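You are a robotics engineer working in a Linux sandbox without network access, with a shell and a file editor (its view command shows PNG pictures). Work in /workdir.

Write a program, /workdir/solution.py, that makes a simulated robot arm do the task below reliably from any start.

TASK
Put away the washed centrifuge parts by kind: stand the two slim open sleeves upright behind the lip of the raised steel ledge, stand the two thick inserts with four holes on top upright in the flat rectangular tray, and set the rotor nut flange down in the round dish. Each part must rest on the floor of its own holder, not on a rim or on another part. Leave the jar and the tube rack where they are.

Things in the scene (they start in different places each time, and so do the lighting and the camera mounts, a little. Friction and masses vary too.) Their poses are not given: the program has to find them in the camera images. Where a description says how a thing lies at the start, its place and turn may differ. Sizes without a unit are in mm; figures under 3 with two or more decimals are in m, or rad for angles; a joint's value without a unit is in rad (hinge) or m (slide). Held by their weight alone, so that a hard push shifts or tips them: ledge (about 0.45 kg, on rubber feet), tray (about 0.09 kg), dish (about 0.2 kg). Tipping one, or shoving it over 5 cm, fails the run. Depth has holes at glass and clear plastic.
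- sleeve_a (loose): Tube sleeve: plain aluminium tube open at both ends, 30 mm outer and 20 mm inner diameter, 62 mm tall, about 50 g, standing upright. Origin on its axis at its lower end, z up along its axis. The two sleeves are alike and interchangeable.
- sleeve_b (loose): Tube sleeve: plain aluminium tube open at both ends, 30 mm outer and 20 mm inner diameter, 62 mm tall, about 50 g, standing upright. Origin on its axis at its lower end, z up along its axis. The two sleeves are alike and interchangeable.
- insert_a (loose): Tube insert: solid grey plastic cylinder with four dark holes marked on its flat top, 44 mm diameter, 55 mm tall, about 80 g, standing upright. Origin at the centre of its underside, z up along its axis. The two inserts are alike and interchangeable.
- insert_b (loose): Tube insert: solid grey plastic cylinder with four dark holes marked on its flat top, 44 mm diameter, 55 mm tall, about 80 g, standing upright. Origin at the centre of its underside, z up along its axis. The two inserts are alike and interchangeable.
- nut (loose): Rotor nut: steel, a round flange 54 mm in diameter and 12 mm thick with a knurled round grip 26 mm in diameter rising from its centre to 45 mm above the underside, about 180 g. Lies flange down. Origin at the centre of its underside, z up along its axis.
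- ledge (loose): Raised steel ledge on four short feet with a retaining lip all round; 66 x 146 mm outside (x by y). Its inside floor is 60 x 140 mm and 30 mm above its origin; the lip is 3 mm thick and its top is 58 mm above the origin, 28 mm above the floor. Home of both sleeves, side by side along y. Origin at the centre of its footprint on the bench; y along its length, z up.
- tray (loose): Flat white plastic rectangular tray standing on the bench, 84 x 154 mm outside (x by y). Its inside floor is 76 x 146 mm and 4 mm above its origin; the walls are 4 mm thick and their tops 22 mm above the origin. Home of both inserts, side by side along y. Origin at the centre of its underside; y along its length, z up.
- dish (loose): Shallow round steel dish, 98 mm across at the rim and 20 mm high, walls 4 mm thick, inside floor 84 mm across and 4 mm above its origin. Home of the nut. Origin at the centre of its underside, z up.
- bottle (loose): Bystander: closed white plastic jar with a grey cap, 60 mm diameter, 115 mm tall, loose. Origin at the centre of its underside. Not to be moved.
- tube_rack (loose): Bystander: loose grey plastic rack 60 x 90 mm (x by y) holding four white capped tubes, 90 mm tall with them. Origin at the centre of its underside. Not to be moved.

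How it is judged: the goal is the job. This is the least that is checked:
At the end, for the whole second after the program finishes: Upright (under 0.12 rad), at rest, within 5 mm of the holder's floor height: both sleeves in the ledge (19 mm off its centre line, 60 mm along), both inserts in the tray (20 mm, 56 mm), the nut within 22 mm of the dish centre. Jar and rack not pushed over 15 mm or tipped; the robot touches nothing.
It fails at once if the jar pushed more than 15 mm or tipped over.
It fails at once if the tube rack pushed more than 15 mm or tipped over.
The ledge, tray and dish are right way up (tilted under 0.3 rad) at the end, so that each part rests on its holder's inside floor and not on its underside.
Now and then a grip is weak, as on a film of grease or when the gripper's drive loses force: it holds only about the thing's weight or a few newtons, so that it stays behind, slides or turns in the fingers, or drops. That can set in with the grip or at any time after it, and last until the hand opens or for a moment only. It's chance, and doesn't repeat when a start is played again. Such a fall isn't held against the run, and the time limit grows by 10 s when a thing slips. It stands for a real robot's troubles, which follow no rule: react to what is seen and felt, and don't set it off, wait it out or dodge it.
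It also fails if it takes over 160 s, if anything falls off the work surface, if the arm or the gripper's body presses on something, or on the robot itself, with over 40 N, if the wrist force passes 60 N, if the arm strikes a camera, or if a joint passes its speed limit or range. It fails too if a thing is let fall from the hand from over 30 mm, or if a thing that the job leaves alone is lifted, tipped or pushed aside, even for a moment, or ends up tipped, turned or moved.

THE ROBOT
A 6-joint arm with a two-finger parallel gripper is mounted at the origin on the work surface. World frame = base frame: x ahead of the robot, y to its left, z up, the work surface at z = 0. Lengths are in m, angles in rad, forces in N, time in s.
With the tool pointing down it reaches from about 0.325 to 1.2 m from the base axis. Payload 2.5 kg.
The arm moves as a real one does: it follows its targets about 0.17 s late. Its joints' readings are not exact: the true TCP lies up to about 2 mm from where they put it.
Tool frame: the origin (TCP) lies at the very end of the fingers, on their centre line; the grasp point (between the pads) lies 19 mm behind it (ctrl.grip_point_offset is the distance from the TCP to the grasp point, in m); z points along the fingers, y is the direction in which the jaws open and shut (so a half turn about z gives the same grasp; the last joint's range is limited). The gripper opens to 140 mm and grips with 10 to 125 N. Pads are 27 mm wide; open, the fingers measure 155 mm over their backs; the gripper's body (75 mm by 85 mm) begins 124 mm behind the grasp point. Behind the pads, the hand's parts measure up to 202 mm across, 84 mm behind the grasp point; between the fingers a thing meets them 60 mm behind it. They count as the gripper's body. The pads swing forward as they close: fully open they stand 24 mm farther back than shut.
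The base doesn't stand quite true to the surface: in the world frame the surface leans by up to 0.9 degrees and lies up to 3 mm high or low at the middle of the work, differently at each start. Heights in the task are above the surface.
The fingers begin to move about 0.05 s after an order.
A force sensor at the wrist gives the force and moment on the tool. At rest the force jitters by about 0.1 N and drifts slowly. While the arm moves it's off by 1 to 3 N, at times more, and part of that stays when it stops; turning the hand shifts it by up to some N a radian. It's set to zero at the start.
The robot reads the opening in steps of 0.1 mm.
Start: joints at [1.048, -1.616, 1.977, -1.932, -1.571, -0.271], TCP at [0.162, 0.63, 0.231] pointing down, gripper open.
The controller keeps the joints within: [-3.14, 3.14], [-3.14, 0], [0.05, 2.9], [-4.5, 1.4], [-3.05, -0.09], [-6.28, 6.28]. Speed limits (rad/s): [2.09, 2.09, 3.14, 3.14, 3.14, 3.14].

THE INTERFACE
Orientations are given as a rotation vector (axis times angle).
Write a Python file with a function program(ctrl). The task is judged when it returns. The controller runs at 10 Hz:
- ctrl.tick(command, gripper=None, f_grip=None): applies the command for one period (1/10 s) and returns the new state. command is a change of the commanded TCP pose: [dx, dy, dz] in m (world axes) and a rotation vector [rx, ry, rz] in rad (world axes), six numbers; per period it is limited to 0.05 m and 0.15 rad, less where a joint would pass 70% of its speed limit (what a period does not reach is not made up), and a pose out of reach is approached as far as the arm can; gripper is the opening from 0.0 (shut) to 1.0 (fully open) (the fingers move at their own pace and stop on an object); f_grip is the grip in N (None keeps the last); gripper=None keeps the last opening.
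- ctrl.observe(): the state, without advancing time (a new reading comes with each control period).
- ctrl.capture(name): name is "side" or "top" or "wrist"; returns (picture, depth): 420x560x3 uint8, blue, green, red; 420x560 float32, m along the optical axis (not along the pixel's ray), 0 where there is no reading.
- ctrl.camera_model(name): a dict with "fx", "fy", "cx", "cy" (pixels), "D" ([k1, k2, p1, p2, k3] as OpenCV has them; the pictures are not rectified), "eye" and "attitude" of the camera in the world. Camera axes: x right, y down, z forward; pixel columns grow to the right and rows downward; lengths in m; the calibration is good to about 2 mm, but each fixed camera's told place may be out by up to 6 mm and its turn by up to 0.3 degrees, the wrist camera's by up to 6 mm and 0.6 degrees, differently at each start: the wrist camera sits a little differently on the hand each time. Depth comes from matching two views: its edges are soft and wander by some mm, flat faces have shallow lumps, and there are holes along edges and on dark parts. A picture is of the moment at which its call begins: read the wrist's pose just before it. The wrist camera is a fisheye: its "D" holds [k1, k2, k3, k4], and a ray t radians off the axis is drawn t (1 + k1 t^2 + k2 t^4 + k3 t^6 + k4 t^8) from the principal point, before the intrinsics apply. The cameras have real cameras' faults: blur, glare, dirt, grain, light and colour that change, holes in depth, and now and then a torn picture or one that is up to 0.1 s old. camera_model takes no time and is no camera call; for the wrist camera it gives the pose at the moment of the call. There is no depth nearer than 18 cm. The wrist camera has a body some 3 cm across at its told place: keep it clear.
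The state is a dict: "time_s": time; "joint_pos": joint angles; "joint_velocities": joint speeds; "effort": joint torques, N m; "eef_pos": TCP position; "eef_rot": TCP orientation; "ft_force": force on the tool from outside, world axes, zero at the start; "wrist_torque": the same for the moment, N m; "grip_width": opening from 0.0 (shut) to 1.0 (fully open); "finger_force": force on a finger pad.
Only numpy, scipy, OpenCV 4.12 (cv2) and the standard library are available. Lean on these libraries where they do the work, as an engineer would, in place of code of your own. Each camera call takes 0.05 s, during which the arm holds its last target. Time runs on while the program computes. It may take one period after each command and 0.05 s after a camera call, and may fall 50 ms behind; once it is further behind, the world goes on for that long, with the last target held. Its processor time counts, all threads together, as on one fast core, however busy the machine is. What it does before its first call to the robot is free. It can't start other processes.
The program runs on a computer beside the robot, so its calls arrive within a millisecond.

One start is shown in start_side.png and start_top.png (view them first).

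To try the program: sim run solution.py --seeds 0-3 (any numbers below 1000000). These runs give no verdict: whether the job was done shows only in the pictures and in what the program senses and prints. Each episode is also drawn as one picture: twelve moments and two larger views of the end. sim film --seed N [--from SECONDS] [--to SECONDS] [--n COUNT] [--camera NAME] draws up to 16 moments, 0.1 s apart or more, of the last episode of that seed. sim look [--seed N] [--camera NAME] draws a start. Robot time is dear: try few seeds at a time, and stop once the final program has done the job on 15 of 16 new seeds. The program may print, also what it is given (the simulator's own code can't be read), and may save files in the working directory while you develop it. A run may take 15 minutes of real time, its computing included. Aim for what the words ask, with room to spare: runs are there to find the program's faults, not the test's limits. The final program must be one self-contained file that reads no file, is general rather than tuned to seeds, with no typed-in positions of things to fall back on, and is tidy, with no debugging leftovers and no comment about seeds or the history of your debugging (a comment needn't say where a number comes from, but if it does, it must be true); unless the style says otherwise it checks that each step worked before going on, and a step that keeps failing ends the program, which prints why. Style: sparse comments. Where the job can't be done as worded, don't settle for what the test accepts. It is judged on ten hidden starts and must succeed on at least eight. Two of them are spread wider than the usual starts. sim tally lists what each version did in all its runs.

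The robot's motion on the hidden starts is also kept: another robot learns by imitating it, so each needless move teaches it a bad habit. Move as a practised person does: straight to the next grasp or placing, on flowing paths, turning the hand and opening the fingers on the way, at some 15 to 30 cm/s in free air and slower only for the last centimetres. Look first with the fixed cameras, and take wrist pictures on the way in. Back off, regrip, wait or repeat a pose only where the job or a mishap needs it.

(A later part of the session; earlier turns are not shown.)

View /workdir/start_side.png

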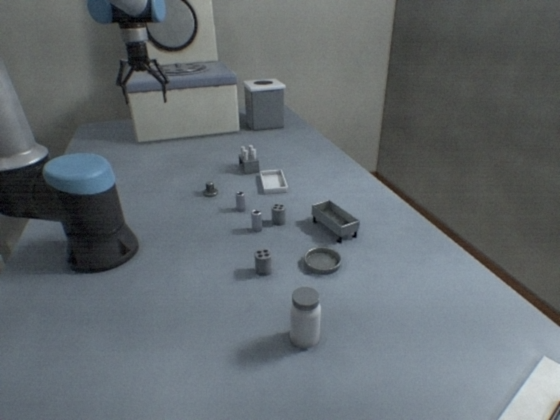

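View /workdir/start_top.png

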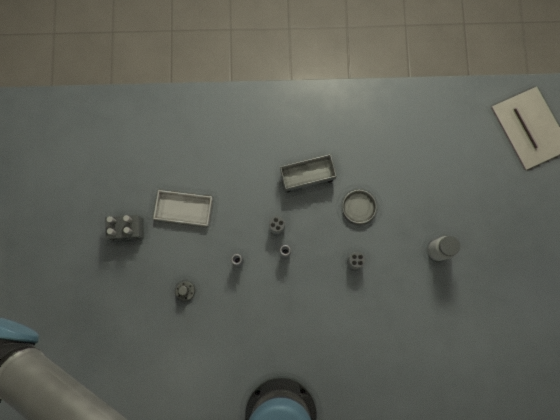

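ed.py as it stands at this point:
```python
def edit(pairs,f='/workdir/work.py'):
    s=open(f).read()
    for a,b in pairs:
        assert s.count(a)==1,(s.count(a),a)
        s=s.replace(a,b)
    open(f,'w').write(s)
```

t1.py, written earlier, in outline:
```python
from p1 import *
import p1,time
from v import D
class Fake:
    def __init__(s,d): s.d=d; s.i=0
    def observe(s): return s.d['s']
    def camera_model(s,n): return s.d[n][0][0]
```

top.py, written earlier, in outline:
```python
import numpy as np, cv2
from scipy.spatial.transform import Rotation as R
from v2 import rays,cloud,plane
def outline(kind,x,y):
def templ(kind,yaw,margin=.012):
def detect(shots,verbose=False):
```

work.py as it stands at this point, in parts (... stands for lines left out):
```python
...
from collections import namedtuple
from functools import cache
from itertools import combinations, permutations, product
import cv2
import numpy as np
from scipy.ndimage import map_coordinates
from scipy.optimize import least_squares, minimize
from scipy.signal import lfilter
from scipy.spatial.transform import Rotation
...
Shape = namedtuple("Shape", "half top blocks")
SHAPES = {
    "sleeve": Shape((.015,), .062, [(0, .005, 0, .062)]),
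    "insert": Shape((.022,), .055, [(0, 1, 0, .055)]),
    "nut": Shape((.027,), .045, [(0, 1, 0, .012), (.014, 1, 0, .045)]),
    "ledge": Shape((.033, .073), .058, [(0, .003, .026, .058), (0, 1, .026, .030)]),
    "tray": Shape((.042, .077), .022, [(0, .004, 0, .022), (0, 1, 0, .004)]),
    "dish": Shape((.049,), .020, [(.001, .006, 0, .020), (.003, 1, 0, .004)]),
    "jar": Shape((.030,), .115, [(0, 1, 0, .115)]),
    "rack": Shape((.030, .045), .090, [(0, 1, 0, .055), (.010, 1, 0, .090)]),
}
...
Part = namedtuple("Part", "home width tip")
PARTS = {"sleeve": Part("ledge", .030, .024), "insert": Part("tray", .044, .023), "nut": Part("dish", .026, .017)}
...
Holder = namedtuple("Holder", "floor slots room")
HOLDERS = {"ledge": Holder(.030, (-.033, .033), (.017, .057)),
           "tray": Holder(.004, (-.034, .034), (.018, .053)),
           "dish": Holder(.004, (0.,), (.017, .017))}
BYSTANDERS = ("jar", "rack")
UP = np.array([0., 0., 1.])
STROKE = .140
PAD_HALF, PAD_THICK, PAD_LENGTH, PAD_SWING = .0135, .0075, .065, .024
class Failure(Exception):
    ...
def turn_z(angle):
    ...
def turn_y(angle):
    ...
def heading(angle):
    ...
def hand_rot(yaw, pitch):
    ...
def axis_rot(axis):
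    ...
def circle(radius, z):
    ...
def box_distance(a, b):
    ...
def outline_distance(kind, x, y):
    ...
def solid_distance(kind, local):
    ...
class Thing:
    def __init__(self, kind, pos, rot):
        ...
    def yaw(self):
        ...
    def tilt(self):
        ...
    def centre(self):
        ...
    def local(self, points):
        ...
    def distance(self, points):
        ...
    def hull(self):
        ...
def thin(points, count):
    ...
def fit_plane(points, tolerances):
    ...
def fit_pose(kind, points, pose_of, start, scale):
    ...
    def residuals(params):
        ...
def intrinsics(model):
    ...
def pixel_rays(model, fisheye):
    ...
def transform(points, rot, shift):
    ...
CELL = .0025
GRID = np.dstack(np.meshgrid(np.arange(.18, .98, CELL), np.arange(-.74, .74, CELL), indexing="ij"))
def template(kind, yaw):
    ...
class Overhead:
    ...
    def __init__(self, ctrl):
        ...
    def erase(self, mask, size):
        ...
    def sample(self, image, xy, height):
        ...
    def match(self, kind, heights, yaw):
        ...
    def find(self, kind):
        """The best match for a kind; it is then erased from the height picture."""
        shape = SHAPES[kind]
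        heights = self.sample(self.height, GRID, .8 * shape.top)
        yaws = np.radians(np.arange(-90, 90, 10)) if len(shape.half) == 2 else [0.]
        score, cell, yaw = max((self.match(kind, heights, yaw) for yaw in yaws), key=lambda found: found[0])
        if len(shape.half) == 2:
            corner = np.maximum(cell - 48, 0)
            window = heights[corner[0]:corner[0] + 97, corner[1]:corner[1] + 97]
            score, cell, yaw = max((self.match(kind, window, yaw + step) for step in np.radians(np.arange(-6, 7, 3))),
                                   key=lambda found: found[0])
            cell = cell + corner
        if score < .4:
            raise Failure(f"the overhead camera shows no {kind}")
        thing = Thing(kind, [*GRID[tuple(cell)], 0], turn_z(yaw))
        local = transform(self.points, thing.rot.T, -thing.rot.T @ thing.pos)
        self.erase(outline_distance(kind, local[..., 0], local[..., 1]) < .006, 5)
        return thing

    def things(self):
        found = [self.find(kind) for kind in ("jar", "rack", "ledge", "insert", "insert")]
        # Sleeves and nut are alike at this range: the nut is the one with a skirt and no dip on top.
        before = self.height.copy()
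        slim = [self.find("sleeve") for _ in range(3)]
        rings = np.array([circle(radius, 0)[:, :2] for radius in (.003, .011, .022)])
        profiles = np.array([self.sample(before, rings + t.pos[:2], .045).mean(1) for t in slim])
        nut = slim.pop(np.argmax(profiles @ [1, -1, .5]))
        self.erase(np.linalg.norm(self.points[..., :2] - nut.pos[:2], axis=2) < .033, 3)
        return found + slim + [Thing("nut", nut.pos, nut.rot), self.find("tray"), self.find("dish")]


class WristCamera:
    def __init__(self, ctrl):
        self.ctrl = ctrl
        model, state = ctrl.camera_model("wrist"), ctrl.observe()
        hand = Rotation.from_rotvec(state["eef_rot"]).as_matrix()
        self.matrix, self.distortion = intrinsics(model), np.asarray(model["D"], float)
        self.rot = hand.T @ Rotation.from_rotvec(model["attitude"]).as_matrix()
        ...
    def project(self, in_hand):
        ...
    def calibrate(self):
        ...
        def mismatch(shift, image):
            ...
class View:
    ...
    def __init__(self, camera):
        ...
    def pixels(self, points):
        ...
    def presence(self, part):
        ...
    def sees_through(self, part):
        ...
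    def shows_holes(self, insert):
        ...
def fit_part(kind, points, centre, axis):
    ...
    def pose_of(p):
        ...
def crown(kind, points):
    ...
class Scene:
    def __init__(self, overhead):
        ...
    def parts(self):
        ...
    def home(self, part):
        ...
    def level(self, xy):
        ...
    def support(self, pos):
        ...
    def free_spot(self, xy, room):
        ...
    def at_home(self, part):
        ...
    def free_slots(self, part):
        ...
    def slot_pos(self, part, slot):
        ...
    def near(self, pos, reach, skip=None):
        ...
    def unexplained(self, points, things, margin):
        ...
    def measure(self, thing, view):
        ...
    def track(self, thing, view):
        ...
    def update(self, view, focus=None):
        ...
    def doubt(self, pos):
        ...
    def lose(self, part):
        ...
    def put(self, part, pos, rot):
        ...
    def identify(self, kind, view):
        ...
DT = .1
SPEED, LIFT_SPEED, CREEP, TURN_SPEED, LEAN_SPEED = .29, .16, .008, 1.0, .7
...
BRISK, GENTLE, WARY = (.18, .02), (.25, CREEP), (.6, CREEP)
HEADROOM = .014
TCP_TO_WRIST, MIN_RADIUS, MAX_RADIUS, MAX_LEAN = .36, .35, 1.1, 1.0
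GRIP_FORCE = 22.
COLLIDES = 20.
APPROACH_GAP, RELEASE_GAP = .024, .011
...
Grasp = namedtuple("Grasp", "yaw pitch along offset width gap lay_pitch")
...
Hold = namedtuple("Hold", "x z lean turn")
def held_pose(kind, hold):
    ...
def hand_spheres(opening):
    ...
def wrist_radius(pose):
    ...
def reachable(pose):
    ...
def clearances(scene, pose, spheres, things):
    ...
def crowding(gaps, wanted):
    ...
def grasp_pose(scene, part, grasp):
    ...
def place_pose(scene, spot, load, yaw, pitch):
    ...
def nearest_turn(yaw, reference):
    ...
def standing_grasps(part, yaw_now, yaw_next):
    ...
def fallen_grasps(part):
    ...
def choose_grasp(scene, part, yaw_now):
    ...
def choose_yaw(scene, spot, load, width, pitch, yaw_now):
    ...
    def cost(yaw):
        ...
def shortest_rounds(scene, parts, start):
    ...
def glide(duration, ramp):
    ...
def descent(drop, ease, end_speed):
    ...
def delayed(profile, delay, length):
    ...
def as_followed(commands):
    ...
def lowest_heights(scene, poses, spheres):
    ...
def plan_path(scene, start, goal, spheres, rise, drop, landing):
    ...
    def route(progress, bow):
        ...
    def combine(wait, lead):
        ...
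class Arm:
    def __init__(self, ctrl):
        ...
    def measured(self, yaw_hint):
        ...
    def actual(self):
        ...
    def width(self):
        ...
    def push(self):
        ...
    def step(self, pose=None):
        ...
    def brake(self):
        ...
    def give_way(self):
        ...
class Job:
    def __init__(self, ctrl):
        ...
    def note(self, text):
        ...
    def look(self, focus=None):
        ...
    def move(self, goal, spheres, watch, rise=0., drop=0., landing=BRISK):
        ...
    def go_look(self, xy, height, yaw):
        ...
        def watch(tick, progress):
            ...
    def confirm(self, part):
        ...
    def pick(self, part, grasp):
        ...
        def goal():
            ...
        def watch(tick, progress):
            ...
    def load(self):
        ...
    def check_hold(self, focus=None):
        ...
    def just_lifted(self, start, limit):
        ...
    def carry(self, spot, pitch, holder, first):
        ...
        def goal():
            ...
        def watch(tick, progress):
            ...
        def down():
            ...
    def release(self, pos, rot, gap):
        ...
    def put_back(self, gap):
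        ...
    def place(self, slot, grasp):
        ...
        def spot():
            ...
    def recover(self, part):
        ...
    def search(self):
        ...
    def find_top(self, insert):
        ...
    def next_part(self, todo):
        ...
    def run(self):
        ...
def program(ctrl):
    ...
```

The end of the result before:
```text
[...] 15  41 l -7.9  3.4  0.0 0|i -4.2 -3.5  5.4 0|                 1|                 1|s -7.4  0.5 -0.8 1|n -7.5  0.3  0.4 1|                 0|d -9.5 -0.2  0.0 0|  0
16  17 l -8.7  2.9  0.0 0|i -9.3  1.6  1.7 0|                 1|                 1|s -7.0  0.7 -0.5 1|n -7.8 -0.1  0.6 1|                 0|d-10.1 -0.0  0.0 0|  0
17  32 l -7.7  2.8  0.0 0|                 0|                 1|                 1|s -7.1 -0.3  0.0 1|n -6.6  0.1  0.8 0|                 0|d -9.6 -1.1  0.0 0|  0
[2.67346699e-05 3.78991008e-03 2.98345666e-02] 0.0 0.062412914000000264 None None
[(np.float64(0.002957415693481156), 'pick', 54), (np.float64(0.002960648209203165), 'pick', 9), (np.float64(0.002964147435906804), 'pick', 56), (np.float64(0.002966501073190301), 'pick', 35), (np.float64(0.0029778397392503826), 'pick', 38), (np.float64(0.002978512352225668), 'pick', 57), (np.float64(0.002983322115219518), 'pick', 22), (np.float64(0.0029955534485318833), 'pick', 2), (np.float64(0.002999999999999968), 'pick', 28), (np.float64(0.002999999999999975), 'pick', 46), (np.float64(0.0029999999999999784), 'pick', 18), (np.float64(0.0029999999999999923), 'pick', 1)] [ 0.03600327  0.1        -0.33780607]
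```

```bash
cd /workdir; python3 - <<'E'
from ed import edit
s=open('work.py').read()
i=s.index('        found = [self.find(kind) for kind in ("jar"'); j=s.index("class WristCamera")
s=s[:i]+'''        large = [self.find(kind) for kind in ("jar", "rack", "ledge")]
        before = self.height.copy()
        small = [self.find(kind) for kind in ("insert", "insert", "sleeve", "sleeve", "sleeve")]
        # Told apart by the height on rings round their centres: inserts are broad, sleeves dip in the middle.
        rings = np.array([circle(radius, 0)[:, :2] for radius in (.003, .011, .016, .022)])
        profile = {t: self.sample(before, rings + t.pos[:2], .045).mean(1) for t in small}
        small.sort(key=lambda t: profile[t] @ [0, 1, 1, 0])
        small[:3] = sorted(small[:3], key=lambda t: profile[t] @ [1, -1, 0, .5])
        parts = [Thing(kind, t.pos, t.rot) for kind, t in zip(("sleeve", "sleeve", "nut", "insert", "insert"), small)]
        self.erase(np.linalg.norm(self.points[..., :2] - parts[2].pos[:2], axis=2) < .033, 3)
        return large + parts + [self.find("tray"), self.find("dish")]


'''+s[j:]
open('work.py','w').write(s)
edit([("""        yaws = np.radians(np.arange(-90, 90, 10)) if""","""        if kind == "jar":
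            heights[heights < SHAPES["rack"].top] = 0
        yaws = np.radians(np.arange(-90, 90, 10)) if""")])
E
python3 - <<'E'
from work import *
from t1 import Fake,D
import top
for d in D:
    o=Overhead(Fake(d)); H=o.sample(o.height,GRID,.092); H[H<.09]=0; sc=o.match('jar',H,0)[0]; th=o.things(); ref=top.detect(d['top'])[0]
    print(round(sc,2),[round(min(np.hypot(*(t.pos[:2]-r[1:3])) for r in ref if r[0]==t.kind)*1e3) for t in th])
E
sed -n '/^class View/,/^# -.* the job/p' work.py | head -330
```

```bash
cd /workdir; sed -n '/^# -.* the job/,$p' work.py; awk 'length>120{print FILENAME":"NR}' work.py
```

```text
0.85 [2, 9, 2, 0, 0, 3, 0, 0, 0, 0]
0.84 [0, 6, 2, 0, 0, 4, 0, 0, 0, 0]
0.79 [0, 9, 2, 0, 0, 3, 0, 3, 0, 0]
0.83 [0, 8, 0, 0, 0, 0, 0, 0, 0, 0]
0.89 [3, 8, 0, 0, 0, 0, 0, 0, 0, 0]
0.76 [0, 9, 0, 0, 0, 5, 0, 0, 0, 0]
0.83 [0, 13, 0, 0, 0, 2, 0, 0, 0, 0]
0.87 [0, 8, 0, 0, 0, 3, 0, 0, 2, 0]
0.83 [0, 8, 0, 0, 0, 3, 0, 0, 3, 0]
0.89 [3, 8, 0, 0, 0, 3, 0, 0, 0, 0]
0.81 [3, 8, 0, 0, 0, 0, 0, 0, 3, 3]
0.88 [0, 8, 0, 0, 0, 3, 0, 0, 0, 2]
class View:
    """One wrist picture, as points in the hand's frame and above the bench."""

    def __init__(self, camera):
        state = camera.ctrl.observe()
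        self.camera = camera
        self.picture, self.depth = camera.ctrl.capture("wrist")
        self.pos, self.rot = state["eef_pos"], Rotation.from_rotvec(state["eef_rot"]).as_matrix()
        in_hand = transform(camera.rays * self.depth[..., None], camera.rot, camera.eye)
        points = transform(in_hand, self.rot, self.pos)
        valid = (self.depth > 0) & camera.usable
        sparse = points[::6, ::6][valid[::6, ::6]]
        sparse = sparse[(np.linalg.norm(sparse[:, :2] - self.pos[:2], axis=1) < .3) & (abs(sparse[:, 2]) < .04)]
        self.ok = len(sparse) > 300
        self.plane = fit_plane(sparse, (.015, .005, .0025)) if self.ok else np.zeros(3)
        points[..., 2] -= self.plane[0] * points[..., 0] + self.plane[1] * points[..., 1] + self.plane[2]
        self.level = self.plane @ [*self.pos[:2], 1]
        self.eye = self.pos + self.rot @ camera.eye - UP * self.level
        raised = valid & (points[..., 2] > .008)
        points, in_hand = points[raised], in_hand[raised]
        x, y, z = abs(in_hand[:, 0]), abs(in_hand[:, 1]) - state["grip_width"] * STROKE / 2, in_hand[:, 2]
        finger = (x < PAD_HALF + .012) & (y > -.004) & (y < np.where(z > -.03, PAD_THICK + .006, .04)) & (z < .008)
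        self.points, self.in_hand = points[~finger], in_hand[~finger]

    def pixels(self, points):
        """Where points appear, the depth they would have and the depth read there (0 if none)."""
        in_hand = (points + np.outer(np.c_[points[:, :2], np.ones(len(points))] @ self.plane, UP) - self.pos) @ self.rot
        column, row = np.round(self.camera.project(in_hand)).astype(int).T
        inside = (column >= 0) & (column < 560) & (row >= 0) & (row < 420)
        index = np.clip(row, 0, 419), np.clip(column, 0, 559)
        return index, (in_hand - self.camera.eye) @ self.camera.rot[:, 2], self.depth[index] * inside

    def presence(self, part):
        """1 if something fills the part's place, -1 if the camera sees through it, 0 if it is hidden."""
        ring = circle(PARTS[part.kind].width / 2 - .003, .75 * part.shape.top)
        _, expected, read = self.pixels(ring @ part.rot.T + part.pos)
        if np.mean(read > expected + .012) > .5:
            return -1
        return int(np.mean((read > expected - .035) & (read > 0)) > .75)

    def sees_through(self, part):
        """The share of the part's bulk that this picture shows to be empty space."""
        rings = [circle(part.shape.half[0] - d0 - .004, z) for d0, _, z0, z1 in part.shape.blocks
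                 for z in (z0 + .005, (z0 + z1) / 2, z1 - .005)]
        _, expected, read = self.pixels(np.vstack(rings) @ part.rot.T + part.pos)
        return np.mean(read > expected + .004)

    def shows_holes(self, insert):
        """Whether the insert's z axis ends in the face with the holes; None if neither end is in good view."""
        towards = (self.eye - insert.centre) / np.linalg.norm(self.eye - insert.centre)
        facing = towards @ insert.rot[:, 2]
        face = np.vstack([circle(r, insert.shape.top * (facing > 0)) for r in np.linspace(.002, .016, 8)])
        index, expected, read = self.pixels(face @ insert.rot.T + insert.pos)
        clear = abs(read - expected) < .012
        if abs(facing) < .45 or clear.mean() < .45:
            return None
        dark, light = np.percentile(self.picture[index][clear].mean(1), [12, 88])
        return bool(dark < .7 * light) == bool(facing > 0)


# ---------------------------------------------------------------- the map

def fit_part(kind, points, centre, axis):
    """Pose of a part in any attitude, and the share of the points on it."""
    base, half = axis_rot(axis), SHAPES[kind].top / 2

    def pose_of(p):
        rot = base @ Rotation.from_rotvec([p[3], p[4], 0]).as_matrix()
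        return p[:3] - rot[:, 2] * half, rot

    params, share = fit_pose(kind, points, pose_of, [*centre, 0, 0], [.001] * 3 + [.04] * 2)
    part = Thing(kind, *pose_of(params))
    if part.tilt < .2:
        part = Thing(kind, part.pos + (part.rot[:, 2] - UP) * 2 * half, np.eye(3))
    return part, share


def crown(kind, points):
    """Centre of a standing part, guessed from its highest points."""
    top = np.percentile(points[:, 2], 95)
    return np.r_[points[points[:, 2] > top - .007, :2].mean(0), top - SHAPES[kind].top / 2]


class Scene:
    def __init__(self, overhead):
        self.things = overhead.things()
        self.plane = overhead.plane
        self.levels = []
        self.lost = []
        self.offsets = {}
        self.holders = {t.kind: t for t in self.things if t.kind in HOLDERS}

    @property
    def parts(self):
        return [t for t in self.things if t.kind in PARTS]

    def home(self, part):
        return self.holders[PARTS[part.kind].home]

    def level(self, xy):
        """World z of the bench: the overhead plane, corrected by the nearest wrist pictures."""
        samples = np.array(self.levels or [[0, 0, 0]])
        nearest = np.argsort(np.linalg.norm(samples[:, :2] - xy[:2], axis=1))[:5]
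        return self.plane @ [xy[0], xy[1], 1] + np.median(samples[nearest, 2])

    def support(self, pos):
        """Height of the bench or the holder's floor at a place."""
        return max(HOLDERS[kind].floor * (outline_distance(kind, *holder.local(pos)[:2]) < 0)
                   for kind, holder in self.holders.items())

    def free_spot(self, xy, room):
        """The nearest place on the bench with this much room round it."""
        spots = GRID[:-60:4, 60:-60:4].reshape(-1, 2)
        spots = np.c_[spots, np.zeros(len(spots))][np.linalg.norm(spots, axis=1) > MIN_RADIUS + room]
        for thing in self.things:
            extra = .04 * (thing.kind in BYSTANDERS or thing.tilt > .1)
            spots = spots[outline_distance(thing.kind, *((spots - thing.pos) @ turn_z(thing.yaw)).T[:2]) > room + extra]
        return spots[np.linalg.norm(spots[:, :2] - xy, axis=1).argmin()]

    def at_home(self, part):
        holder = self.home(part)
        spec = HOLDERS[holder.kind]
        x, y, z = holder.local(part.pos)
        if part.tilt > .1 or abs(z - spec.floor) > .004:
            return False
        if holder.kind == "dish":
            return np.hypot(x, y) < spec.room[0]
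        return abs(x) < spec.room[0] and spec.slots[1] - .012 < abs(y) < spec.room[1]

    def free_slots(self, part):
        holder = self.home(part)
        taken = [holder.local(p.pos)[1] for p in self.parts if p.kind == part.kind and p is not part and self.at_home(p)]
        return [slot for slot in HOLDERS[holder.kind].slots if all(slot * y < 0 for y in taken)]

    def slot_pos(self, part, slot):
        holder = self.home(part)
        return holder.pos + holder.rot @ [0, slot, HOLDERS[holder.kind].floor]

    def near(self, pos, reach, skip=None):
        return [t for t in self.things if t is not skip and np.linalg.norm(t.pos[:2] - pos[:2]) < reach]

    def unexplained(self, points, things, margin):
        keep = np.ones(len(points), bool)
        for thing in things:
            keep &= thing.distance(points) > (margin if thing.kind not in BYSTANDERS else .015)
        return keep

    def measure(self, thing, view):
        """A fresh fit of a mapped thing, or None."""
        points = view.points[np.linalg.norm(view.points[:, :2] - thing.centre[:2], axis=1) < .11]
        gap = thing.distance(points)
        keep = gap < (.010 if thing.sightings and thing.sightings[-1][0] < 1 else .018)
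        if thing.tilt < .1:
            keep &= thing.local(points)[:, 2] > .45 * thing.shape.top - .012 * (thing.kind == "nut")
        points, gap = points[keep], gap[keep]
        points = points[self.unexplained(points, self.near(thing.pos, .17, thing), np.minimum(gap, .006))]
        if len(points) * (np.linalg.norm(view.eye - thing.centre) / view.camera.matrix[0, 0]) ** 2 < 3e-4:
            return None
        points = thin(points, 200)
        if thing.kind in PARTS:
            centre = crown(thing.kind, points) if thing.tilt < .1 else thing.centre
            found, share = fit_part(thing.kind, points, centre, thing.rot[:, 2])
            if found.rot[:, 2] @ thing.rot[:, 2] < .98 or abs(found.centre[2] - thing.centre[2]) > .006:
                return None
        else:
            spin = float(thing.kind != "dish")
            (x, y, yaw), share = fit_pose(thing.kind, points, lambda p: (np.r_[p[:2], 0], turn_z(p[2] * spin)),
                                          [*thing.pos[:2], thing.yaw], [.001, .001, .02])
            found = Thing(thing.kind, [x, y, 0], turn_z(yaw * spin))
            on_rim = found.local(points)[points[:, 2] > thing.shape.top - .008]
            if len(on_rim) < 20 or np.any(np.ptp(on_rim[:, :2], axis=0) < 1.3 * np.array(thing.shape.half)):
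                return None
        return found if share > .8 else None

    def track(self, thing, view):
        found = self.measure(thing, view)
        if found is None:
            return
        direction = found.rot[:, 2 if thing.kind in PARTS else 0]
        thing.sightings.append([np.linalg.norm(view.eye - found.centre), *found.pos, *direction])
        thing.sightings = sorted(thing.sightings)[:3]
        estimate = np.median(thing.sightings, axis=0)
        thing.pos, direction = estimate[1:4], estimate[4:]
        if thing.kind not in PARTS:
            thing.rot = turn_z(np.arctan2(direction[1], direction[0]))
        else:
            thing.rot = axis_rot(direction)
            if thing.tilt < .1 and abs(thing.pos[2] - self.support(thing.pos)) < .004:
                thing.pos[2] = self.support(thing.pos)
        if thing.rough is not None:
            self.offsets[thing] = (thing.pos - thing.rough) * [1, 1, 0]

    def update(self, view, focus=None):
        """Refine the thing in focus and the others that this picture shows better than before."""
        if not view.ok:
            return
        self.levels.append([*view.pos[:2], view.level - self.plane @ [*view.pos[:2], 1]])
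        gains = {}
        for thing in self.near(view.eye, .36):
            if thing.kind in PARTS and (thing.sightings or thing.rough is None):
                seen = view.presence(thing)
                thing.misses = 0 if seen > 0 else thing.misses - seen
                if thing.misses > 3:
                    self.lose(thing)
                    continue
                if seen < 1:
                    continue
            if thing.kind not in BYSTANDERS:
                worst = thing.sightings[2][0] if len(thing.sightings) == 3 else 1.
                gains[thing] = worst - np.linalg.norm(view.eye - thing.centre) + (thing is focus)
        for thing in sorted(gains, key=gains.get, reverse=True)[:4]:
            if gains[thing] > .01:
                self.track(thing, view)
        # What the wrist has not seen yet shares the overhead camera's error with what it has.
        for thing in self.things:
            if self.offsets and thing.rough is not None and not thing.sightings:
                thing.pos = thing.rough + np.median(list(self.offsets.values()), axis=0)

    def doubt(self, pos):
        """Let new pictures replace the old ones round a mishap."""
        for thing in self.near(pos, .2):
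            for sighting in thing.sightings:
                sighting[0] = 1.

    def lose(self, part):
        if part in self.things:
            self.things.remove(part)
        if part not in self.lost:
            self.lost.append(part)

    def put(self, part, pos, rot):
        part.pos, part.rot, part.rough, part.sightings, part.misses = np.array(pos), rot, None, [], 0
        self.things.append(part)

    def identify(self, kind, view):
        """The part of this kind that best fits something the map does not explain, or None."""
        points = view.points[(view.points[:, 2] < .13) & np.all(
            (view.points[:, :2] > GRID[0, 0]) & (view.points[:, :2] < GRID[-1, -1]), axis=1)]
        points = points[self.unexplained(points, self.things, .005)]
        cells = tuple(((points[:, :2] - GRID[0, 0]) / CELL).astype(int).T)
        occupied = np.zeros(GRID.shape[:2], np.uint8)
        occupied[cells] = 1
        labels = cv2.connectedComponents(cv2.dilate(occupied, np.ones((2, 2))))[1][cells]
        best, best_area = None, 3e-4
        for label in np.argsort(-np.bincount(labels, minlength=1))[:4]:
            blob = points[labels == label]
            if len(blob) < 60 or np.ptp(blob[:, :2], axis=0).max() > .12:
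                continue
            area = len(blob) * (np.linalg.norm(view.eye - blob.mean(0)) / view.camera.matrix[0, 0]) ** 2
            blob = thin(blob, 200)
            radius = PARTS[kind].width / 2
            lying = np.r_[blob[:, :2].mean(0), np.percentile(blob[:, 2], 90) - radius]
            if kind == "nut":
                starts = [(lying - .012 * UP, turn_z(a) @ [.92, 0, -.39]) for a in np.arange(6) * np.pi / 3]
            else:
                starts = [(lying, turn_z(a)[:, 0]) for a in np.arange(4) * np.pi / 4]
            for centre, axis in [(crown(kind, blob), UP)] + starts:
                if area <= best_area:
                    break
                part, share = fit_part(kind, blob, centre, axis)
                if (share > .7 and share * area > best_area and part.hull()[:, 2].min() > -.005
                        and view.sees_through(part) < .2):
                    best, best_area = part, share * area * (1.05 if part.tilt < .1 else 1)
        return best


# ---------------------------------------------------------------- planning

DT = .1
SPEED, LIFT_SPEED, CREEP, TURN_SPEED, LEAN_SPEED = .29, .16, .008, 1.0, .7
# Landings: (time constant of the slowing down, final speed).
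BRISK, GENTLE, WARY = (.18, .02), (.25, CREEP), (.6, CREEP)
HEADROOM = .014
TCP_TO_WRIST, MIN_RADIUS, MAX_RADIUS, MAX_LEAN = .36, .35, 1.1, 1.0
GRIP_FORCE = 22.
COLLIDES = 20.
APPROACH_GAP, RELEASE_GAP = .024, .011

# The fingertips go to the point `along` the part's axis, then by `offset` in the hand's frame.
# lay_pitch: None if the grasp can stand the part up, else the hand's pitch for laying it on the bench.
Grasp = namedtuple("Grasp", "yaw pitch along offset width gap lay_pitch")
# A held part: its centre in the hand's frame, its lean about the jaw axis and its turn about the fingers.
Hold = namedtuple("Hold", "x z lean turn")


def held_pose(kind, hold):
    rot = hand_rot(0, 0) @ turn_z(hold.turn) @ turn_y(hold.lean)
    return [hold.x, 0, hold.z] - rot[:, 2] * SHAPES[kind].top / 2, rot


@cache
def hand_spheres(opening):
    """The hand, its camera and the wrist as rows of (x, y, z, radius) in the hand's frame."""
    inner, r = opening / 2, PAD_THICK / 2
    rows = [(x, side * (inner + r), -z, r) for side in (-1, 1) for x in (r - PAD_HALF, 0, PAD_HALF - r)
            for z in np.linspace(r, PAD_LENGTH, 9)]
    rows += [(x, side * y, -z, .012) for side in (-1, 1) for x in (-.007, .007) for y, z in (
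        (inner + .008, .068), (inner + .019, .083), (inner / 2 + .036, .11), (.054, .14), (.054, .165))]
    rows += [(0, 0, -.09, .011), (0, 0, -.187, .046), (0, 0, -.25, .05), (0, 0, -.32, .06), (.08, .011, -.224, .025)]
    return np.array(rows)


def wrist_radius(pose):
    return np.linalg.norm((pose[:3] - TCP_TO_WRIST * hand_rot(*pose[3:])[:, 2])[:2])


def reachable(pose):
    return MIN_RADIUS - .025 < wrist_radius(pose) < MAX_RADIUS and abs(pose[4]) <= MAX_LEAN


def clearances(scene, pose, spheres, things):
    """Gaps from the hand to the bench and to each thing."""
    centres = spheres[:, :3] @ hand_rot(*pose[3:]).T + pose[:3] - UP * scene.level(pose)
    gaps = [(centres[:, 2] - spheres[:, 3]).min()]
    for thing in things:
        gaps.append((thing.distance(centres) - spheres[:, 3]).min() - .008 * (thing.kind in BYSTANDERS))
    return np.array(gaps)


def crowding(gaps, wanted):
    tightest = gaps.min(initial=1)
    return np.sum(np.maximum(1 - gaps / wanted, 0) ** 2) + 2 * (tightest < .0025) + COLLIDES * (tightest < .001)


def grasp_pose(scene, part, grasp):
    tip = part.pos + part.rot[:, 2] * grasp.along + hand_rot(grasp.yaw, grasp.pitch) @ grasp.offset
    return np.r_[tip + UP * scene.level(tip), grasp.yaw, grasp.pitch]


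def place_pose(scene, spot, load, yaw, pitch):
```

```text
# ---------------------------------------------------------------- the job

class Arm:
    def __init__(self, ctrl):
        self.ctrl = ctrl
        self.state = ctrl.observe()
        self.pose = self.measured(0.)
        self.velocity = np.zeros(5)
        self.opening = STROKE
        self.forces = [self.state["ft_force"]]

    def measured(self, yaw_hint):
        yaw, pitch, _ = Rotation.from_rotvec(self.state["eef_rot"]).as_euler("ZYX")
        return np.r_[self.state["eef_pos"], yaw_hint + (yaw - yaw_hint + np.pi) % (2 * np.pi) - np.pi, pitch]

    @property
    def actual(self):
        return self.measured(self.pose[3])

    @property
    def width(self):
        return self.state["grip_width"] * STROKE

    @property
    def push(self):
        """The newest force less its recent level, which takes out the sensor's offsets."""
        return self.forces[-1] - np.median(self.forces[-8:], axis=0)

    def step(self, pose=None):
        change = np.zeros(5) if pose is None else pose - self.pose
        change /= max(1, np.linalg.norm(change[:3]) / .045, np.linalg.norm(change[3:]) / .14)
        turn = Rotation.from_matrix(hand_rot(*(self.pose + change)[3:]) @ hand_rot(*self.pose[3:]).T).as_rotvec()
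        self.state = self.ctrl.tick(np.r_[change[:3], turn], self.opening / STROKE, GRIP_FORCE)
        self.pose, self.velocity = self.pose + change, change
        self.forces.append(self.state["ft_force"])

    def brake(self):
        """Ease the travel to a stop, and stop a descent at once."""
        lift = 1.4 * max(self.actual[2] - self.pose[2], 0) * (self.velocity[2] < 0)
        for _ in range(2):
            if np.linalg.norm(self.velocity[:2]) > .005 or lift > .003:
                self.step(self.pose + self.velocity * [.5, .5, 0, .5, .5] + [0, 0, lift, 0, 0])
            lift = 0

    def give_way(self):
        self.step(self.actual + [0, 0, .0003, 0, 0])


class Job:
    def __init__(self, ctrl):
        self.scene = Scene(Overhead(ctrl))
        self.camera = WristCamera(ctrl)
        self.arm = Arm(ctrl)
        self.held = self.hold = self.gripped = None
        self.look()

    def note(self, text):
        print(f"{self.arm.state['time_s']:5.1f} s  {text}")

    def look(self, focus=None):
        view = View(self.camera)
        self.scene.update(view, focus)
        return view

    def move(self, goal, spheres, watch, rise=0., drop=0., landing=BRISK):
        """Follow a planned path, bending it as `goal()` changes. `watch` is called each period with
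        the tick and the progress; what it returns, if anything, ends the move and is returned."""
        arm = self.arm
        poses, progress = plan_path(self.scene, arm.pose, goal(), spheres, rise, drop, landing)
        limit = np.array([.004, .004, .009, .03, .05])
        shift, index = np.zeros(5), 0
        for tick in range(len(poses) + 30):
            lacking = goal() - poses[-1] - shift
            shift += np.clip(.7 * lacking, -limit, limit)
            arm.step(poses[index] + shift * np.where([0, 0, 1, 0, 0], 1, progress[index]))
            if np.linalg.norm(arm.push) > 15:
                arm.give_way()
                return "touched"
            event = watch(tick, progress[index])
            if event:
                return event
            if progress[index] < .99 or np.all(abs(lacking) < 1.5 * limit):
                index += 1
            if index == len(poses):
                return None
        return "unsteady"

    def go_look(self, xy, height, yaw):
        """Take the empty hand to a pose for looking."""
        arm = self.arm
        xy = xy * max(1, MIN_RADIUS / np.linalg.norm(xy))
        goal = np.r_[xy, height + self.scene.level(xy), yaw, 0]

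        def watch(tick, progress):
            if tick % 3 == 2:
                self.look()

        self.move(lambda: goal, hand_spheres(arm.opening), watch)
        arm.step()

    def confirm(self, part):
        """Whether the wrist camera has seen the part where the map has it; if not yet, look."""
        for _ in range(3):
            if not part.sightings:
                self.look(part)
        return bool(part.sightings)

    def pick(self, part, grasp):
        """Close the fingers on a part. Returns what went wrong, or None."""
        arm, scene = self.arm, self.scene

        drop = part.hull()[:, 2].max() + scene.level(part.pos) - grasp_pose(scene, part, grasp)[2] + .003

        def goal():
            return grasp_pose(scene, part, grasp)

        def watch(tick, progress):
            if progress > .15:
                arm.opening = grasp.width + grasp.gap
            above = arm.pose[2] - goal()[2]
            if tick % (2 if progress > .8 else 3) == 1 and (progress < .99 or above > .008):
                self.look(part)
            if part in scene.lost:
                return "it is not where it was"
            if progress > .95 and above < drop + .015 and not self.confirm(part):
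                return "the wrist camera does not find it"
            if progress > .99 and arm.push[2] > 6:
                arm.give_way()
                return "touched"

        event = self.move(goal, hand_spheres(max(grasp.width + grasp.gap, arm.opening)), watch, drop=drop,
                          landing=BRISK if grasp.gap == APPROACH_GAP else WARY)
        if event:
            arm.brake()
            scene.lose(part)
            return event
        for _ in range(6):
            if np.linalg.norm((arm.actual - goal())[:3]) < .002:
                break
            arm.step(goal())
        else:
            arm.pose = arm.actual
            return "the hand did not reach it"
        arm.opening = 0.
        for _ in range(6):
            before = arm.width
            arm.step()
            if arm.state["finger_force"] > .5 * GRIP_FORCE and before - arm.width < .001:
                break
        if abs(arm.width - grasp.width + .001) > .004:
            arm.opening = grasp.width + grasp.gap
            arm.step()
            arm.step()
            scene.lose(part)
            return "the fingers did not close on it"
        hand = hand_rot(*arm.actual[3:])
        x, _, z = (part.centre + UP * scene.level(part.pos) - arm.actual[:3]) @ hand
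        axis = part.rot[:, 2] @ hand
        if part.kind == "sleeve" and axis[2] > 0:
            axis = -axis
        if abs(axis[1]) > .7:
            self.hold = Hold(x, z, np.pi / 2, -np.sign(axis[1]) * np.pi / 2)
        else:
            self.hold = Hold(x, z, np.arctan2(axis[0], -axis[2]), 0.)
        self.held, self.gripped = part, arm.width
        scene.things.remove(part)

    @property
    def load(self):
        """The held part, in the hand's frame."""
        return Thing(self.held.kind, *held_pose(self.held.kind, self.hold))

    def check_hold(self, focus=None):
        """Look at how the part sits between the pads, and note it. Returns how far it has slid and turned."""
        view, kind, old = self.look(focus), self.held.kind, self.hold
        x, y, z = abs(view.in_hand).T
        keep = (y < self.gripped / 2 - .002) & (x < .06) & (z < .065)
        keep[keep] = self.scene.unexplained(view.points[keep], self.scene.near(view.pos, .2), .004)
        if old.turn or keep.sum() < 60:
            return 0, 0
        params, share = fit_pose(kind, thin(view.in_hand[keep], 200), lambda p: held_pose(kind, Hold(*p, 0.)),
                                 old[:3], [.001, .001, .04])
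        seen = Hold(*params, 0.)
        DEBUG(self, 'hold', seen, round(share, 2))
        if share > .8 and abs(seen.lean - old.lean) > .15:
            self.hold = seen
        elif share > .8 and np.hypot(seen.x - old.x, seen.z - old.z) > (.007 if abs(old.lean) > .1 else .004):
            self.hold = seen._replace(lean=old.lean)
        return np.hypot(self.hold.x - old.x, self.hold.z - old.z), self.hold.lean - old.lean

    def just_lifted(self, start, limit):
        return np.linalg.norm((self.arm.actual - start)[:3] * [5, 5, 1]) < limit

    def carry(self, spot, pitch, holder, first):
        """Take the held part to `spot()` and lower it until it touches. Returns what interrupted that, or None."""
        arm, scene = self.arm, self.scene
        start, slides = arm.pose, [0.]
        yaw, cost = choose_yaw(scene, spot(), self.load, self.gripped, pitch, arm.pose[3])
        if cost >= COLLIDES:
            return "no room"

        def goal():
            return place_pose(scene, spot(), self.load, yaw, pitch) + [0, 0, .001, 0, 0]

        def watch(tick, progress):
            if arm.width < self.gripped - .006:
                return "dropped"
            if progress > .99 and arm.push[2] > 3.5:
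                arm.give_way()
                return "touched"
            weak = arm.state["finger_force"] < .8 * GRIP_FORCE
            lifting = first and self.just_lifted(start, .02)
            if weak and lifting:
                return "sliding"
            if weak and first and arm.velocity[2] < -.003:
                return "weak"
            if (tick % 3 == 2 or weak or slides[-1]) and (progress < .99 or arm.pose[2] > goal()[2] + .006):
                slide, turn = self.check_hold(holder)
                slides.append(slide)
                far = holder and np.linalg.norm((arm.pose - goal())[:2]) > .06
                if slide and (lifting or far and (weak or slides[-2])):
                    return "sliding"
                if turn:
                    return "turned"

        def down():
            miss = arm.actual - goal()
            DEBUG(self, 'miss', event, miss)
            return np.linalg.norm(miss[:2]) < .006 and miss[2] < .006

        hull = self.load.hull()
        spheres = np.vstack([hand_spheres(self.gripped), np.c_[hull, np.full(len(hull), .002)]])
        event = self.move(goal, spheres, watch, rise=.022 if first else 0, drop=.02,
                          landing=GENTLE if first else WARY)
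        while event is None and arm.actual[2] > goal()[2] - .006:
            arm.step(np.r_[goal()[:2], arm.pose[2] - CREEP * DT, goal()[3:]])
            event = watch(0, 1.)
        if event == "touched" and not down():
            self.check_hold()
        return None if event == "touched" and down() else event

    def release(self, pos, rot, gap):
        self.arm.opening = self.gripped + gap
        self.arm.step()
        self.arm.step()
        self.scene.put(self.held, pos, rot)

    def put_back(self, gap):
        """Undo a lift that has only just begun."""
        arm, part = self.arm, self.held
        arm.step(arm.actual)
        arm.step()
        self.check_hold()
        lifted = arm.actual[2] + hand_rot(*arm.pose[3:])[2] @ self.load.centre - self.scene.level(part.pos) - part.centre[2]
        goal = arm.pose - [0, 0, np.clip(lifted - .001, 0, .03), 0, 0]
        if lifted > .003:
            self.move(lambda: goal, hand_spheres(self.gripped), lambda *_: arm.push[2] > 3.5, landing=WARY)
            arm.give_way()
        self.release(part.pos, part.rot, gap)

    def place(self, slot, grasp):
        """Take the held part home, or to the bench if that cannot be done. Returns why not, or None."""
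        arm, scene, part = self.arm, self.scene, self.held
        start, lay_pitch, refuge, trouble = arm.pose, grasp.lay_pitch, None, None
        if lay_pitch is not None:
            refuge, trouble = scene.free_spot(start[:2], .09), "moved to where it can be stood up"

        def spot():
            return scene.slot_pos(part, slot) if refuge is None else refuge

        for attempt in range(5):
            pitch = np.clip(-self.hold.lean, -MAX_LEAN, MAX_LEAN) if lay_pitch is None else lay_pitch
            event = self.carry(spot, pitch, scene.home(part) if refuge is None else None, attempt == 0)
            if event is None and lay_pitch is None:
                self.release(spot(), np.eye(3), RELEASE_GAP)
                return trouble
            if event is None:
                hand = hand_rot(*arm.pose[3:])
                self.release(arm.actual[:3] + hand @ self.load.pos - UP * scene.level(refuge), hand @ self.load.rot,
                             RELEASE_GAP)
                return trouble
            if event == "dropped":
                part.pos, arm.opening = arm.actual[:3], self.gripped + APPROACH_GAP
                scene.lose(part)
                arm.brake()
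                return "it slipped out of the fingers"
            if event == "sliding" and attempt == 0 and self.just_lifted(start, .03):
                self.put_back(grasp.gap)
                return "the grip was weak, so it was put back"
            arm.brake()
            if event == "weak":
                self.check_hold()
            elif event != "turned":
                refuge = scene.free_spot(arm.pose[:2], .05 if event == "sliding" else .09)
                trouble = f"{event} on the way, so it was set on the bench"
                scene.doubt(arm.pose)
            elif abs(self.hold.lean) > MAX_LEAN + .15 and lay_pitch is None:
                lay_pitch = np.sign(self.hold.lean) * np.pi / 2 - self.hold.lean
                refuge, trouble = scene.free_spot(arm.pose[:2], .09), "it turned in the fingers and was laid down"
        raise Failure(f"the {part.kind} cannot be set down ({event})")

    def recover(self, part):
        """Look until the lost part is seen at rest, and map it. Returns whether it was found."""
        last, blanks = None, 0
        for _ in range(30):
            self.arm.step()
            view = self.look()
            found = self.scene.identify(part.kind, view) if view.ok else None
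            DEBUG(self, 'ident', found and found.pos, found and found.rot[:, 2])
            if found is None:
                blanks += 1
                if blanks == 3:
                    break
            elif last and np.linalg.norm(found.centre - last.centre) < .002:
                self.scene.lost.remove(part)
                self.scene.put(part, found.pos, found.rot)
                self.scene.track(part, view)
                return True
            else:
                last = found
        return False

    def search(self):
        arm, scene = self.arm, self.scene
        scene.doubt(scene.lost[0].pos)
        where, yaw = scene.lost[0].pos[:2], arm.pose[3]
        radius, bearing = np.linalg.norm(where), np.arctan2(where[1], where[0])
        posts = [(where - .05 * heading(yaw), .12, yaw), (heading(bearing) * (radius - .2), .2, bearing)]
        posts += [(heading(bearing + turn) * .45, .22, bearing + turn) for turn in (.5, -.5)]
        for post in posts:
            self.go_look(*post)
            for part in list(scene.lost):
                if self.recover(part):
                    self.note(f"{part.kind} found, leaning {np.degrees(part.tilt):.0f} degrees")
                    if part.kind == "insert":
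                        self.find_top(part)
            if not scene.lost:
                return
        raise Failure(f"a lost {scene.lost[0].kind} cannot be found")

    def find_top(self, insert):
        """Point a fallen insert's axis at the end with the holes."""
        arm = self.arm
        along = np.r_[insert.rot[:2, 2] / max(np.linalg.norm(insert.rot[:2, 2]), 1e-6)]
        along *= np.sign(along @ (arm.pose[:2] - insert.centre[:2]) + 1e-9)
        posts = [insert.centre[:2] + way * .2 * along - .08 * heading(arm.pose[3]) for way in (1, -1)]
        for post in [None] + [xy for xy in posts if np.linalg.norm(xy) > MIN_RADIUS]:
            if post is not None:
                self.go_look(post, .1, arm.pose[3])
            votes = [self.look(insert).shows_holes(insert) for _ in range(3)]
            if votes.count(True) > 1:
                return
            if votes.count(False) > 1:
                insert.pos = insert.pos + insert.rot[:, 2] * insert.shape.top
                insert.rot, insert.sightings = axis_rot(-insert.rot[:, 2]), []
                return
        raise Failure("cannot see which end of the fallen insert is its top")

    def next_part(self, todo):
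        scene, arm = self.scene, self.arm
        rounds = shortest_rounds(scene, todo, arm.pose)
        options = []
        for part in sorted(rounds, key=lambda p: (p.tilt < .1 and p.pos[2] < .003, rounds[p])):
            grasp, cost = choose_grasp(scene, part, arm.pose[3])
            options.append((cost, part, grasp, rounds[part][1]))
            if cost < (1.2 if part.tilt < .1 else COLLIDES):
                return options[-1][1:]
        cost, *choice = min(options, key=lambda option: option[0])
        if cost >= COLLIDES:
            raise Failure(f"no room to take hold of the {choice[0].kind}")
        return choice

    def run(self):
        arm, scene = self.arm, self.scene
        tries = {part: 0 for part in scene.parts}
        while True:
            if scene.lost:
                self.search()
            todo = [part for part in scene.parts if not scene.at_home(part)]
            if not todo:
                self.go_look(arm.pose[:2], max(arm.pose[2] + .08, .12), arm.pose[3])
                for part in scene.parts:
                    if not self.confirm(part):
                        scene.lose(part)
                if not scene.lost and all(map(scene.at_home, scene.parts)):
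                    self.note("all five parts were seen standing in their holders")
                    return
                continue
            part, grasp, slot = self.next_part(todo)
            tries[part] += 1
            if tries[part] > 6:
                raise Failure(f"six tries with a {part.kind} have failed")
            DEBUG(self, 'grasp', part.kind, part.pos, grasp)
            trouble = self.pick(part, grasp) or self.place(slot, grasp)
            self.note(f"{part.kind}: {trouble or 'set down in the ' + scene.home(part).kind}")


def program(ctrl):
    try:
        Job(ctrl).run()
    except Failure as failure:
        print(f"Stopped: {failure}.")
work.py:209
work.py:446
work.py:1085
```

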